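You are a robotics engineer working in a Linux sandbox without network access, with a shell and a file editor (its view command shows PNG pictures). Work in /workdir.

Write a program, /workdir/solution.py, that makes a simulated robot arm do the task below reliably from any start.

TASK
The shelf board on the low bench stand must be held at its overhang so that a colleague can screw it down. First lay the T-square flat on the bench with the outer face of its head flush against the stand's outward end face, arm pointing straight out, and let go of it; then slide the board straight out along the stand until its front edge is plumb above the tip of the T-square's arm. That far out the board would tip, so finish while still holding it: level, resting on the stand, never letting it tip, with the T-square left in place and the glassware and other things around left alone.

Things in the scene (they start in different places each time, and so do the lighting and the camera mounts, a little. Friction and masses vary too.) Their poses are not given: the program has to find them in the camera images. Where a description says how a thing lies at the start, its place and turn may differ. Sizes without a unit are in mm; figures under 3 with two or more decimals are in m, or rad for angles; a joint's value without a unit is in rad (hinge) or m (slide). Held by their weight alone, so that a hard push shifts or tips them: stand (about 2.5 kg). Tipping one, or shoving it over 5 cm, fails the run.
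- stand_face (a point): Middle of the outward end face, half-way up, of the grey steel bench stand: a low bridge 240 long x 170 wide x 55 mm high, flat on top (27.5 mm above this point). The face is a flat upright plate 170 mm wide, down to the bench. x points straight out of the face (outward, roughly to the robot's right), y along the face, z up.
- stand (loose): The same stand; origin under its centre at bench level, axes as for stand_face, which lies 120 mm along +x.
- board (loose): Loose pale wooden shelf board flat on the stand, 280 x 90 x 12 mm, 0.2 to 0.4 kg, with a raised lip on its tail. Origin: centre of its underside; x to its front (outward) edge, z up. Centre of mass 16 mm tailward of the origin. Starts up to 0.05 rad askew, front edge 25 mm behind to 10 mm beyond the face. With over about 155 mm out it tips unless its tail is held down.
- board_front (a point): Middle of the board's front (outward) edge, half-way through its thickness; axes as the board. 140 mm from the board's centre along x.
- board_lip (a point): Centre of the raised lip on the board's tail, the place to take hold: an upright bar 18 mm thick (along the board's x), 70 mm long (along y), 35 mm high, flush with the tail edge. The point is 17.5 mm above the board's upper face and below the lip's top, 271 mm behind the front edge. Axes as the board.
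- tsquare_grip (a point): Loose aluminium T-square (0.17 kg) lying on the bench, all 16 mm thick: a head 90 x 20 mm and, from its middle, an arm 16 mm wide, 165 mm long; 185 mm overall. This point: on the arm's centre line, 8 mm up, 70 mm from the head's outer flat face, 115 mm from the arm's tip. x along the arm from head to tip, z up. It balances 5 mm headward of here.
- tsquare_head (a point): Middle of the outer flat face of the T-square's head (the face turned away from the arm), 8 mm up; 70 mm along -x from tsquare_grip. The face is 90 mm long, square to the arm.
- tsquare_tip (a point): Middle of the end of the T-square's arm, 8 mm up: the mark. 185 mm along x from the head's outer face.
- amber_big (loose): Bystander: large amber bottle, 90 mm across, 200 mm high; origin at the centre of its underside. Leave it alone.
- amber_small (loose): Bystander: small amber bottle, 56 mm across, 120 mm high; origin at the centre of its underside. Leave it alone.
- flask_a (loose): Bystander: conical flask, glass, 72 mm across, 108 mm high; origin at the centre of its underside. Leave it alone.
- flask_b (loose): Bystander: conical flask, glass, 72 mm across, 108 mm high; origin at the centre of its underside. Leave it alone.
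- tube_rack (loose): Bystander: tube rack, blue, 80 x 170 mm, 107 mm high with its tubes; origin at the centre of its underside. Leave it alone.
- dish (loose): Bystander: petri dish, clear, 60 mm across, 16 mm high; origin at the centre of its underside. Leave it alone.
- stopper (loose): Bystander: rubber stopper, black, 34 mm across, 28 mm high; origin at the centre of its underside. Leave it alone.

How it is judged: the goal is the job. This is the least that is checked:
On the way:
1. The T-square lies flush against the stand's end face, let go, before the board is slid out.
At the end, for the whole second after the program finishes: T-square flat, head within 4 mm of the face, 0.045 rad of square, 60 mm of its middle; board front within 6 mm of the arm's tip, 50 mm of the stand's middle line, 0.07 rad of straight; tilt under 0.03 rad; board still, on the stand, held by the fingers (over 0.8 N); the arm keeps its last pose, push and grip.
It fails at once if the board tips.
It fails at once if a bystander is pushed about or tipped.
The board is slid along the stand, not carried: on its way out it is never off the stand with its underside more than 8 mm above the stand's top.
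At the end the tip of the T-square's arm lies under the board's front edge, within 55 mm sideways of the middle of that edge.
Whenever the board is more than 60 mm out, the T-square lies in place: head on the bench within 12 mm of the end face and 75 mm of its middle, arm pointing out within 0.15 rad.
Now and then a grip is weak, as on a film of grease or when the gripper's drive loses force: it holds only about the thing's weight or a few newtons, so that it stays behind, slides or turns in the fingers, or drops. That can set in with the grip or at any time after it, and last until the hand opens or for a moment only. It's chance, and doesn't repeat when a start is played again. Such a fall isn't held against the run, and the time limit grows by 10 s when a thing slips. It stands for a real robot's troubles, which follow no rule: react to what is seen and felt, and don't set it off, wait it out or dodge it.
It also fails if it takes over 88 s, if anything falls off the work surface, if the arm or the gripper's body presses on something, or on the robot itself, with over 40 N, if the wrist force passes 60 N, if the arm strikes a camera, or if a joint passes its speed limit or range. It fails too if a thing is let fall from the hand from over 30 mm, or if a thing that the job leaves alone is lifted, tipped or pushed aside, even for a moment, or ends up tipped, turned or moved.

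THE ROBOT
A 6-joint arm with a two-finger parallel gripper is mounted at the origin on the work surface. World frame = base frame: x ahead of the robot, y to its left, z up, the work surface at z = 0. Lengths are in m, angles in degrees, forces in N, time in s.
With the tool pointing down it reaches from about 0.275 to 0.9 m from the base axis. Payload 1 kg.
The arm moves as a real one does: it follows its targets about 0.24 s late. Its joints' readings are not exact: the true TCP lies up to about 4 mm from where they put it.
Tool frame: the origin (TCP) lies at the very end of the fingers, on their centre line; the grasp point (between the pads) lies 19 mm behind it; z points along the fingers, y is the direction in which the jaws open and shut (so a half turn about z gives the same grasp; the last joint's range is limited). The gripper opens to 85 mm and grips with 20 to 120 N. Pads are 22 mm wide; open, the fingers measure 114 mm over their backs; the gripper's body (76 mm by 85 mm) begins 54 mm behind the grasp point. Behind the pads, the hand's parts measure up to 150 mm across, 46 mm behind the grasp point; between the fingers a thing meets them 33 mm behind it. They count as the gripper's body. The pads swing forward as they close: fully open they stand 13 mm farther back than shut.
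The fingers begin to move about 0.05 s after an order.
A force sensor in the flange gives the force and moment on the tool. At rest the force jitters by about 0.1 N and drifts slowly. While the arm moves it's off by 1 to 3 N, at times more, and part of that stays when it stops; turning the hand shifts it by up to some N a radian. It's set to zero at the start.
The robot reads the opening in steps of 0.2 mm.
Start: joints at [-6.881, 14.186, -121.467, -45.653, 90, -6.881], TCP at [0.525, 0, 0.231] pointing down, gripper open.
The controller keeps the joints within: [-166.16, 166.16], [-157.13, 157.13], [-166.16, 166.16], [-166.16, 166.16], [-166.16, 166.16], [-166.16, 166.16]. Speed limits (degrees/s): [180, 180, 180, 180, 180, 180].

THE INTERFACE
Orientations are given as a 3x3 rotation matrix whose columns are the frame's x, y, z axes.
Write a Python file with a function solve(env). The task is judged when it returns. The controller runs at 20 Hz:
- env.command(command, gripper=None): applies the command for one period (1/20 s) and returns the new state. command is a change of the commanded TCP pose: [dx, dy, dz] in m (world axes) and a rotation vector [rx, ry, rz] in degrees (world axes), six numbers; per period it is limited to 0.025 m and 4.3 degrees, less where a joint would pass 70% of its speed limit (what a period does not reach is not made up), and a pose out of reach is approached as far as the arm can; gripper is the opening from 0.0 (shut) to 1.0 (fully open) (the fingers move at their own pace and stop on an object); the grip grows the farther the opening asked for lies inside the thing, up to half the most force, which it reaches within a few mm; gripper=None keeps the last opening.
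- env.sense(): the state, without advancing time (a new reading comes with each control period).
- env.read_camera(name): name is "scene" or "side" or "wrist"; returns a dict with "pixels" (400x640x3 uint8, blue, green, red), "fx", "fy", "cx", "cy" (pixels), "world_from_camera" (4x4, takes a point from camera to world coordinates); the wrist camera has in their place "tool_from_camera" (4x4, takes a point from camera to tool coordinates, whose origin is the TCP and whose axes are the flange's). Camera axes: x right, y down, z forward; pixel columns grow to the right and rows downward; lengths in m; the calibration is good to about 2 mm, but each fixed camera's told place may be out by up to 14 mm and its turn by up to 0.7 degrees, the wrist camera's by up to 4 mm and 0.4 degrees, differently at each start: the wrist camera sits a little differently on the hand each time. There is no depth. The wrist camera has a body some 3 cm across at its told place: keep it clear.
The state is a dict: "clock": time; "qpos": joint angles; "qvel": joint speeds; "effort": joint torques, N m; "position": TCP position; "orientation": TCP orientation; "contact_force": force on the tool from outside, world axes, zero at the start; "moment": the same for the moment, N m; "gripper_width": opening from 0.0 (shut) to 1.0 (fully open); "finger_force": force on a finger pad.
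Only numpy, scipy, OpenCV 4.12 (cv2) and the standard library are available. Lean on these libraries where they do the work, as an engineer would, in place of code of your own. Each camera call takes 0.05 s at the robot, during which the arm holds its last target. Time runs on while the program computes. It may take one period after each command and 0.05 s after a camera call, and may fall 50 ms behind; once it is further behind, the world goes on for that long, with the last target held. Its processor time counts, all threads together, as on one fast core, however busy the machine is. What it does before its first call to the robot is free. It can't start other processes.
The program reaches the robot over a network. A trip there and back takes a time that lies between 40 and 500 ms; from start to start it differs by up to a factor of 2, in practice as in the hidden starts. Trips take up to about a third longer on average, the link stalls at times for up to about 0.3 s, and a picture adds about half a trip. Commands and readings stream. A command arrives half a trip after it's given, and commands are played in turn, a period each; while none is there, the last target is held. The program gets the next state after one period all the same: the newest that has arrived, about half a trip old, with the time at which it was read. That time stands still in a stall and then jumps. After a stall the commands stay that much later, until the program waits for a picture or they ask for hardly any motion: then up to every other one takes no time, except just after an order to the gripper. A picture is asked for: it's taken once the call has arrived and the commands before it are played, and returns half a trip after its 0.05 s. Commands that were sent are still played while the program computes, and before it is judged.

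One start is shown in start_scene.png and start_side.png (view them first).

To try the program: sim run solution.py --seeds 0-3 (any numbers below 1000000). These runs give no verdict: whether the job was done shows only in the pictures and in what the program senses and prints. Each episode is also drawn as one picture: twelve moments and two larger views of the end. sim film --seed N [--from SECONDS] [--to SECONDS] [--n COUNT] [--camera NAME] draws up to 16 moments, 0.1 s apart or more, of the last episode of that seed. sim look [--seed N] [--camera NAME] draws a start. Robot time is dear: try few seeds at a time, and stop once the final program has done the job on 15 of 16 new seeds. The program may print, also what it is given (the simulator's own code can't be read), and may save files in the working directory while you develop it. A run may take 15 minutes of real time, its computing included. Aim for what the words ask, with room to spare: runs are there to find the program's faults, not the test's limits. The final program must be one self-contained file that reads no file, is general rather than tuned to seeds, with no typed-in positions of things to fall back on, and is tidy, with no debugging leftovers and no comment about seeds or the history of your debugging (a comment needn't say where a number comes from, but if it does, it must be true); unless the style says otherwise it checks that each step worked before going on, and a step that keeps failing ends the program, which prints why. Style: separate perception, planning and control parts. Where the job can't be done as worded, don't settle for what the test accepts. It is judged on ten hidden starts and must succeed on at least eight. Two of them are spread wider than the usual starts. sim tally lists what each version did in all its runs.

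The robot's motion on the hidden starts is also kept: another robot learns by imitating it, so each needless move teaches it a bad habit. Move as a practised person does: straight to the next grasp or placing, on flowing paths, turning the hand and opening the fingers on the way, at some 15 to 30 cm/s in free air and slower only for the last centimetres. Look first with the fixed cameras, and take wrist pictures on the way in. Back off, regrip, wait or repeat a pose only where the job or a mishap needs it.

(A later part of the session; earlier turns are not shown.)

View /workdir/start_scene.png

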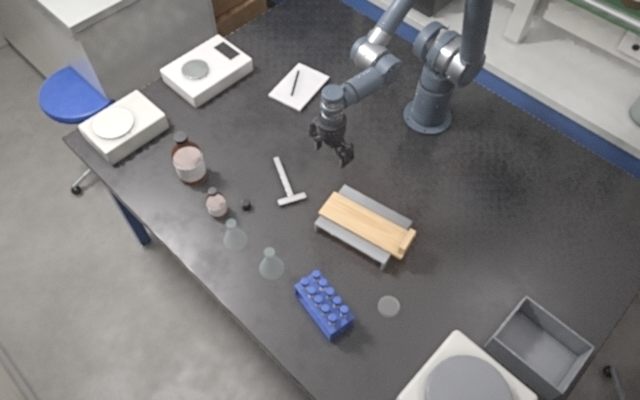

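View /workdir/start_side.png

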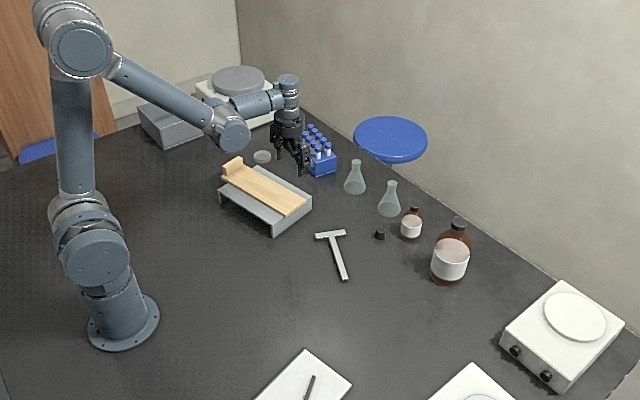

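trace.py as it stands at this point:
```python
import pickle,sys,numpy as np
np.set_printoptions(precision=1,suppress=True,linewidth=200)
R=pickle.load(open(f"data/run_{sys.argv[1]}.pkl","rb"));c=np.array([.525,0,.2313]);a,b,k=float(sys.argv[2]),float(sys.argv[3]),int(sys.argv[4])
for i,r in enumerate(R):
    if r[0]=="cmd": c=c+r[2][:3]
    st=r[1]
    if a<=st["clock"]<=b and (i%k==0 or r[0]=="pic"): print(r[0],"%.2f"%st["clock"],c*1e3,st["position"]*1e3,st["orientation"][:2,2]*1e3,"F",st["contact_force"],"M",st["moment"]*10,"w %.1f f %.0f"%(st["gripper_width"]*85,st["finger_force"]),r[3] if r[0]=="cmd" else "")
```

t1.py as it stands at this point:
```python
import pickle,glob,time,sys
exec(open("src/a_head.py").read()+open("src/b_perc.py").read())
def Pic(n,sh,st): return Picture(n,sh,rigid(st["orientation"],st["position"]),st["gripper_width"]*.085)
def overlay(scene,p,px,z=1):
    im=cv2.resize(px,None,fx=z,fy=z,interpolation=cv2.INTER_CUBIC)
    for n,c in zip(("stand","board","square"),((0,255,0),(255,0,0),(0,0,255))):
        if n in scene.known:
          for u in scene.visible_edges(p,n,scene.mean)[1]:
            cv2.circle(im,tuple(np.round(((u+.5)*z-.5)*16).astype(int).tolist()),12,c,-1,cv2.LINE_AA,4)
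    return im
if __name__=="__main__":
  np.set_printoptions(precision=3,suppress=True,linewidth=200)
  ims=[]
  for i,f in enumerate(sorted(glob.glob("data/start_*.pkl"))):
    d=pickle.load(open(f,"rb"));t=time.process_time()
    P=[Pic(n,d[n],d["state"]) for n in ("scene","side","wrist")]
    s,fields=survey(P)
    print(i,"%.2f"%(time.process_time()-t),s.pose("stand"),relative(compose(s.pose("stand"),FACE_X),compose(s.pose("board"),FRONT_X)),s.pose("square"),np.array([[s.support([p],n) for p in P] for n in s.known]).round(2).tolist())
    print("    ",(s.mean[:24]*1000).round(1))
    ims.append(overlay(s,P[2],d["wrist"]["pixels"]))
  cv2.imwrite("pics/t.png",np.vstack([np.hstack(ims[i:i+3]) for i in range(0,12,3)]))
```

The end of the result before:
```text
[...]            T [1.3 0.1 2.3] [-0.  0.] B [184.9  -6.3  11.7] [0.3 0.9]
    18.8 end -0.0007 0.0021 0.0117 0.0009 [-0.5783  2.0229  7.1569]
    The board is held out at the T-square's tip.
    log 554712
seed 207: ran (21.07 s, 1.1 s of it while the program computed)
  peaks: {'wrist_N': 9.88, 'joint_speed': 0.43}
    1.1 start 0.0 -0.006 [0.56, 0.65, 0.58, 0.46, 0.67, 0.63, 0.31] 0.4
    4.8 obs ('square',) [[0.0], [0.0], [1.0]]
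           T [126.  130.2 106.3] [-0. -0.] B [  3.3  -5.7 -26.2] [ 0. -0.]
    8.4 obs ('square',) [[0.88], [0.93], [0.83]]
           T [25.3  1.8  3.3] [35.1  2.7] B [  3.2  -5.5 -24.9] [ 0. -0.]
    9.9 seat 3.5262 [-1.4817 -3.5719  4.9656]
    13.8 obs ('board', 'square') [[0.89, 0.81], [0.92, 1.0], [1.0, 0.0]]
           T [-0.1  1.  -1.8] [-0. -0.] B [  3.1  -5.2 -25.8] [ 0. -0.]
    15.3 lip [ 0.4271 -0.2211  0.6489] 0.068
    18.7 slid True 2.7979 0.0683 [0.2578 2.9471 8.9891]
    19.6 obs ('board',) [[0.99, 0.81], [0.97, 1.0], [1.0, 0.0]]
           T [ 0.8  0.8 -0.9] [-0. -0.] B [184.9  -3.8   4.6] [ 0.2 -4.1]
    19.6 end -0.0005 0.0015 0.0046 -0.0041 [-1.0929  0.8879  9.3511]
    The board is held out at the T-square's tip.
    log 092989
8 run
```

```bash
cd /workdir; python3 trace.py 641801 8.7 11 2; echo; python3 trace.py 770869 14.4 19.7 3; echo;  python3 trace.py 009511 13.8 18.7 4; python3 - <<'E'
from t1 import *
R=pickle.load(open("data/run_641801.pkl","rb"));last={};out=[]
for r in R:
    if r[0]=="pic": last[r[2]]=r[3]
    if r[0]=="est" and (17<r[1]["clock"]<21 or 8<r[1]["clock"]<9):
        s=Scene();s.mean=r[2];s.known=["board","stand","square"];cam,tool,op=r[3][0]
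        out.append(overlay(s,Picture(cam,last[cam],tool,op),last[cam]["pixels"],3)[0:600,350:1850])
cv2.imwrite("pics/t.png",np.vstack(out))
E
```

View /workdir/pics/t.png

```text
cmd 8.78 [592.  -86.1   3.6] [ 592.6 -101.4   21.7] [-1.2  0.3] F [-0.9 -1.3 -0.9] M [ 0.3 -0.1  0.2] w 14.1 f 63 0.0
cmd 8.87 [592.  -84.1   3.1] [592.  -97.5  14.1] [-2.6  0.7] F [-1.4 -1.2 -1.3] M [ 0.3 -0.1  0.3] w 14.1 f 63 0.0
cmd 8.97 [591.9 -83.1   3.2] [591.9 -93.5   8.5] [-2.6  0.8] F [-0.7 -1.4 -1.8] M [0.6 0.  0.2] w 14.1 f 63 0.0
cmd 9.08 [591.9 -82.    3.1] [592.7 -90.4   6.2] [ 0.3 -0. ] F [-1.  -1.4 -1.9] M [ 0.4 -0.2  0.2] w 14.1 f 63 0.0
cmd 9.18 [591.9 -81.6   3. ] [593.2 -88.4   5.4] [ 1.8 -0.4] F [-1.5 -1.3 -1.2] M [ 0.4 -0.2  0.2] w 14.1 f 63 0.0
cmd 9.28 [591.9 -82.    3.1] [593.6 -86.3   4.8] [ 2.9 -0.7] F [-0.9 -1.1 -0.9] M [ 0.4 -0.3  0.2] w 14.1 f 63 0.0
cmd 9.38 [591.9 -82.    3.1] [592.9 -84.7   4.1] [ 1.7 -0.4] F [-0.8 -1.2 -1. ] M [0.4 0.1 0.2] w 14.1 f 63 0.0
cmd 9.48 [591.9 -82.    3.1] [592.6 -84.    3.8] [ 1.2 -2.2] F [-0.7 -2.7 -1.3] M [-2.3 -0.2  0.8] w 14.1 f 63 0.0
cmd 9.58 [591.9 -82.    3.1] [592.5 -84.    3.8] [ 1.5 -3.7] F [-0.2 -4.1 -0.6] M [-4.5 -0.6  1. ] w 14.1 f 63 0.0
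cmd 9.66 [591.9 -82.    3.1] [592.5 -84.    3.8] [ 1.5 -4.2] F [-0.  -4.6 -0.5] M [-5.4 -1.1  1.1] w 14.1 f 63 0.32941176470588235
cmd 9.75 [591.9 -82.    3.1] [592.3 -84.    3.7] [ 1.  -4.9] F [-0.  -5.1 -0.9] M [-6.6 -1.5  1.1] w 14.1 f 63 0.32941176470588235
cmd 9.87 [591.9 -82.    3.1] [592.3 -84.    3.6] [ 0.9 -5.1] F [ 0.4 -6.4 -1. ] M [-8.8 -2.   1.2] w 14.1 f 63 0.32941176470588235
cmd 9.97 [591.9 -82.    3.1] [592.2 -80.6   3.2] [1.5 3.9] F [-1.5 -3.   0.5] M [-1.   0.5  0.2] w 23.7 f 0 0.32941176470588235
cmd 10.08 [591.9 -82.   12.6] [592.3 -80.2   3.3] [1.9 5.2] F [-0.2 -0.9  0.2] M [ 0.4 -0.2  0.1] w 27.9 f 0 0.32941176470588235
cmd 10.18 [591.9 -82.   27.6] [592.2 -79.8   3.1] [1.6 5.3] F [-0.5 -1.   0.1] M [ 0.6 -0.   0.3] w 28.1 f 0 0.32941176470588235
cmd 10.27 [591.9 -82.   48.6] [592.3 -79.9   3.2] [1.8 5.1] F [-0.9 -1.1  0.4] M [ 0.3 -0.1  0.1] w 28.1 f 0 0.32941176470588235
cmd 10.38 [591.8 -80.4  73.7] [592.2 -79.9   3.2] [1.6 5.1] F [-1.  -1.   0.3] M [ 0.1 -0.3  0.2] w 28.1 f 0 0.47058823529411764
cmd 10.43 [591.5 -72.3  93.5] [591.5 -79.7   3.4] [-0.3  5.6] F [-1.  -1.5 -0.2] M [ 0.6 -0.3  0.2] w 28.1 f 0 0.47058823529411764
cmd 10.58 [590.9 -59.1 104.7] [591.2 -80.2  16. ] [-2.6  3.5] F [-0.9 -0.8 -1.1] M [ 0.2 -0.2  0.2] w 28.1 f 0 0.47058823529411764
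cmd 10.68 [590.2 -41.7 109.5] [591.9 -80.4  30.9] [-0.9  3. ] F [-1.2 -1.5  0.1] M [ 0.3 -0.3  0.2] w 31.5 f 0 0.47058823529411764
cmd 10.78 [589.3 -20.8 109.1] [592.4 -80.4  53. ] [0.5 2.4] F [-0.3 -2.  -0.6] M [-0.1 -0.2  0.2] w 40.0 f 0 0.47058823529411764
cmd 10.88 [588.4  -0.4 109.8] [593.2 -76.4  74.2] [3.7 1.7] F [-0.6 -1.8  0.2] M [-0.1 -0.2  0.3] w 40.0 f 0 0.47058823529411764
cmd 10.96 [587.6  19.3 111.4] [593.1 -70.4  87.1] [4.9 1.4] F [-1.5 -2.   1.2] M [-0.  -0.2  0.2] w 40.0 f 0 0.47058823529411764

cmd 14.54 [591.4 239.3  68.1] [591.6 239.4  71.1] [-0.2 -0. ] F [-0.1 -0.1 -0.3] M [ 0.   0.1 -0.1] w 40.0 f 0 0.0
cmd 14.68 [591.4 239.3  68.1] [591.6 239.4  69. ] [0.2 0.1] F [-0.7 -0.   0. ] M [-0.   0.1 -0.1] w 40.0 f 0 0.0
cmd 14.83 [591.4 239.3  68.1] [591.7 239.5  68.7] [0.8 0.3] F [-0.6 -0.2 -0.1] M [ 0.   0.1 -0.2] w 29.3 f 0 0.0
cmd 15.00 [592.  233.   68.7] [591.8 239.5  68.7] [1.2 0.3] F [ 0.2 -0.1  0.2] M [0.3 0.2 0.2] w 17.2 f 59 0.0
cmd 15.14 [592.4 216.7  68.7] [591.8 239.5  68.7] [1.4 0.5] F [-0.9  0.4  2. ] M [ 0.1  1.8 -0.2] w 17.2 f 59 0.0
cmd 15.30 [592.9 201.3  68.7] [591.7 239.5  68.7] [1.8 0.8] F [0.2 0.8 2.7] M [0.8 0.2 0.1] w 17.2 f 59 0.0
cmd 15.43 [593.3 186.3  68.7] [592.3 233.6  68.7] [3.5 2.3] F [-0.5  2.4  8.3] M [ 1.5  2.2 -0.1] w 17.2 f 60 0.0
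cmd 15.59 [593.7 171.3  68.7] [593.2 218.7  68.7] [3.5 2.5] F [-0.7  2.   8.6] M [ 1.9  2.4 -0.1] w 17.2 f 60 0.0
cmd 15.74 [594.2 156.4  68.7] [593.7 203.8  68.7] [3.5 2.4] F [-1.5  2.4  7.2] M [ 2.1  2.4 -0.1] w 17.2 f 60 0.0
cmd 15.89 [594.6 141.2  68.7] [594.1 188.7  68.6] [3.  2.4] F [-0.5  2.   5.8] M [2.9 0.5 0.1] w 17.2 f 60 0.0
cmd 16.04 [594.7 136.4  68.7] [592.5 173.1  66.2] [-3.7  1.7] F [-0.6  2.8  3.8] M [ 3.4  0.2 -0.5] w 17.2 f 59 0.0
cmd 16.18 [592.8 157.6  65.7] [592.6 157.4  66.2] [-5.4 -0.3] F [-0.2  1.  -0.8] M [ 2.  -0.3  0.2] w 17.2 f 59 0.0
cmd 16.35 [593.5 140.7  65.8] [593.5 141.   66.8] [-4.7 -2.3] F [-0.1 -1.5 -2.7] M [ 0.1  0.5 -0. ] w 17.2 f 58 0.0
cmd 16.48 [594.1 126.1  66.6] [592.1 148.3  67. ] [-4.   0.2] F [-0.9  0.1 -2.3] M [ 3.4  1.  -0.2] w 17.2 f 59 0.0
cmd 16.61 [594.7 111.2  66.6] [593.2 150.4  68. ] [ 1.7 -0.3] F [-0.5 -0.4 -2.1] M [1.8 0.1 0.1] w 17.2 f 58 0.0
cmd 16.79 [595.3  96.3  66.6] [595.4 140.   67.9] [4.4 0.3] F [ 0.5  0.6 -1. ] M [ 2.2 -0.2  0.2] w 17.2 f 59 0.0
cmd 16.93 [595.9  81.5  65.9] [594.9 127.3  66.3] [1.4 0.3] F [-0.2  1.3  1.7] M [2.4 1.8 0.2] w 17.2 f 59 0.0
cmd 17.09 [596.5  66.4  65.8] [595.4 110.7  66.3] [0.8 0.4] F [-0.5  1.9  2.3] M [ 2.7  2.2 -0.3] w 17.2 f 59 0.0
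cmd 17.23 [596.8  58.3  65.8] [595.7  96.5  66.3] [0.4 0.3] F [-0.6  0.9  1.9] M [ 2.7  2.2 -0.3] w 17.2 f 59 0.0
cmd 17.39 [597.   53.6  65.8] [596.5  80.7  66.3] [1.1 0.4] F [-0.7  1.3  2.8] M [ 2.8  2.5 -0.2] w 17.2 f 59 0.0
cmd 17.53 [597.2  47.6  65.8] [597.   68.1  66.3] [1.4 0.3] F [-0.   1.2  4.1] M [ 2.8  2.8 -0.4] w 17.2 f 59 0.0
cmd 17.68 [597.4  41.6  65.8] [597.2  60.2  66.3] [1.4 0.4] F [-0.1  2.3  4.5] M [ 3.1  3.1 -0.4] w 17.2 f 59 0.0
cmd 17.84 [597.6  37.9  65.8] [597.4  53.7  66.3] [1.4 0.6] F [-0.5  1.6  5.1] M [ 3.3  3.4 -0.5] w 17.2 f 60 0.0
cmd 17.97 [597.6  37.7  65.8] [597.6  48.7  66.3] [1.4 0.6] F [-0.6  1.7  5.1] M [ 3.4  3.5 -0.5] w 17.2 f 60 0.0
cmd 18.13 [597.6  38.   65.8] [597.9  42.5  66.3] [1.5 0.5] F [-0.6  2.2  5.2] M [ 3.3  3.6 -0.5] w 17.2 f 60 0.0
cmd 18.28 [597.6  38.   65.8] [598.   39.2  66.3] [1.5 0.5] F [-0.6  1.8  4.8] M [ 3.4  3.6 -0.4] w 17.2 f 60 0.0
cmd 18.43 [597.6  38.   65.8] [598.1  38.4  66.3] [1.5 0.5] F [-0.5  2.2  5.3] M [ 3.3  3.5 -0.5] w 17.2 f 60 0.0
cmd 18.60 [597.6  38.   65.8] [598.1  38.3  66.3] [1.5 0.5] F [-0.3  2.1  5.3] M [ 3.4  3.6 -0.5] w 17.2 f 60 0.0
cmd 18.72 [597.6  38.   65.8] [598.1  38.3  66.3] [1.5 0.5] F [-0.6  1.8  5.3] M [ 3.4  3.6 -0.5] w 17.2 f 60 0.0
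cmd 18.88 [598.1  38.3  65.8] [598.1  38.3  66.3] [1.5 0.6] F [-0.5  1.9  5. ] M [ 3.5  3.6 -0.6] w 17.2 f 60 0.0
pic 19.32 [598.1  38.3  65.8] [598.1  38.3  66.3] [1.5 0.5] F [-0.4  2.1  5. ] M [ 3.4  3.7 -0.5] w 17.2 f 60 
sense 19.32 [598.1  38.3  65.8] [598.1  38.3  66.3] [1.5 0.5] F [-0.4  2.1  5. ] M [ 3.4  3.7 -0.5] w 17.2 f 60 
pic 19.62 [598.1  38.3  65.8] [598.1  38.3  66.3] [1.5 0.5] F [-0.8  2.1  5. ] M [ 3.4  3.6 -0.5] w 17.2 f 60 
est 19.62 [598.1  38.3  65.8] [598.1  38.3  66.3] [1.5 0.5] F [-0.8  2.1  5. ] M [ 3.4  3.6 -0.5] w 17.2 f 60 

cmd 13.97 [565.9 388.5  67.2] [566.2 388.7  72.5] [-0.  0.] F [-0.2  0.2 -0. ] M [-0.  -0.1  0.1] w 40.0 f 0 0.47058823529411764
cmd 14.16 [565.9 388.5  67.2] [566.  388.6  68.1] [-0.  0.] F [-0.3  0.1  0.2] M [-0.   0.   0.1] w 40.0 f 0 0.0
cmd 14.33 [565.9 388.5  67.2] [566.2 388.7  67.8] [0.7 0.5] F [-0.7  0.1  0.1] M [-0.  -0.1  0.1] w 28.1 f 0 0.0
cmd 14.57 [563.9 372.3  67.7] [566.2 388.8  67.8] [0.9 1.1] F [-0.7  0.5  0.8] M [ 1.2 -0.2  0. ] w 17.2 f 59 0.0
cmd 14.76 [560.9 351.   67.7] [565.9 388.7  67.8] [2.4 1.9] F [0.4 1.7 3.6] M [ 1.9 -1.   0.3] w 17.2 f 60 0.0
cmd 14.97 [558.2 331.2  67.7] [562.7 374.1  66.4] [-1.1  0.8] F [-0.6  1.7  3.4] M [ 3.7 -0.8  0.2] w 17.4 f 43 0.0
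cmd 15.18 [555.4 311.3  67.7] [560.3 351.8  66.4] [-2.6 -0.7] F [-0.3  2.   1.6] M [ 4.1 -1.1  0.3] w 17.4 f 42 0.0
cmd 15.37 [552.6 291.6  67.7] [557.7 332.4  66.5] [-3.  -1.2] F [-0.1  1.4 -1. ] M [ 3.9 -0.8  0.1] w 17.4 f 42 0.0
cmd 15.56 [549.9 272.   66. ] [555.1 313.3  66.5] [-3.  -1.5] F [-0.5  1.1 -2.6] M [ 3.2 -0.7  0.2] w 17.4 f 42 0.0
cmd 15.75 [547.1 252.3  66.1] [552.5 294.4  66.7] [-2.6 -1.3] F [-0.9  0.9 -3.3] M [ 3.2 -0.5  0. ] w 17.4 f 42 0.0
cmd 15.96 [544.4 232.7  66.4] [550.6 274.3  66.8] [ 0.4 -0.6] F [-0.6  1.1 -2.2] M [ 2.   0.1 -0. ] w 17.4 f 42 0.0
cmd 16.17 [541.8 213.8  66.3] [548.  254.   66.8] [ 1.4 -0.3] F [ 0.   0.8 -2.4] M [ 2.  -0.1  0.2] w 17.4 f 42 0.0
cmd 16.36 [540.7 206.5  66.3] [545.4 235.2  66.8] [ 1.6 -0.2] F [-0.2  0.4 -0.7] M [ 1.9 -0.  -0. ] w 17.4 f 42 0.0
cmd 16.57 [539.7 198.8  66.4] [543.  217.1  66.9] [ 1.7 -0.2] F [-0.3  1.3  0.1] M [ 2.1 -0.1  0.1] w 17.4 f 42 0.0
cmd 16.68 [538.6 191.   66.4] [542.1 211.2  66.9] [ 1.8 -0.1] F [-0.9  1.8  0.4] M [ 2.2 -0.3  0.2] w 17.4 f 42 0.0
cmd 16.97 [538.2 188.4  66.4] [540.4 200.2  66.9] [1.7 0.1] F [0.1 1.3 1.7] M [ 2.5 -0.2  0.2] w 17.4 f 42 0.0
cmd 17.14 [538.3 189.   66.4] [539.9 197.2  66.9] [1.7 0.6] F [-0.1  2.3  2.3] M [ 2.7 -0.5  0.2] w 17.4 f 42 0.0
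cmd 17.35 [538.3 189.   66.4] [539.2 191.7  66.9] [1.6 0.6] F [-0.4  1.8  3. ] M [ 2.7 -0.5  0.2] w 17.4 f 42 0.0
cmd 17.55 [538.3 189.   66.4] [538.9 189.7  66.9] [1.5 0.8] F [-0.3  2.5  3.6] M [ 3.  -0.8  0.2] w 17.4 f 43 0.0
cmd 17.77 [538.3 189.   66.3] [538.7 189.4  66.8] [1.3 0.8] F [0.2 2.3 4.3] M [ 3.3 -1.2  0.3] w 17.4 f 43 0.0
cmd 17.94 [538.7 189.3  66.3] [538.7 189.3  66.8] [1.3 0.8] F [-0.   2.2  4.5] M [ 3.3 -1.4  0.3] w 17.4 f 43 0.0
pic 18.26 [538.7 189.3  66.3] [538.6 189.2  66.7] [1.  0.6] F [0.  2.3 4.2] M [ 3.2 -1.6  0.4] w 17.4 f 43 
pic 18.57 [538.7 189.3  66.3] [538.6 189.2  66.7] [1.  0.6] F [0.2 2.1 4.3] M [ 3.2 -1.5  0.4] w 17.4 f 43 
sense 18.57 [538.7 189.3  66.3] [538.6 189.2  66.7] [1.  0.6] F [0.2 2.1 4.3] M [ 3.2 -1.5  0.4] w 17.4 f 43
```

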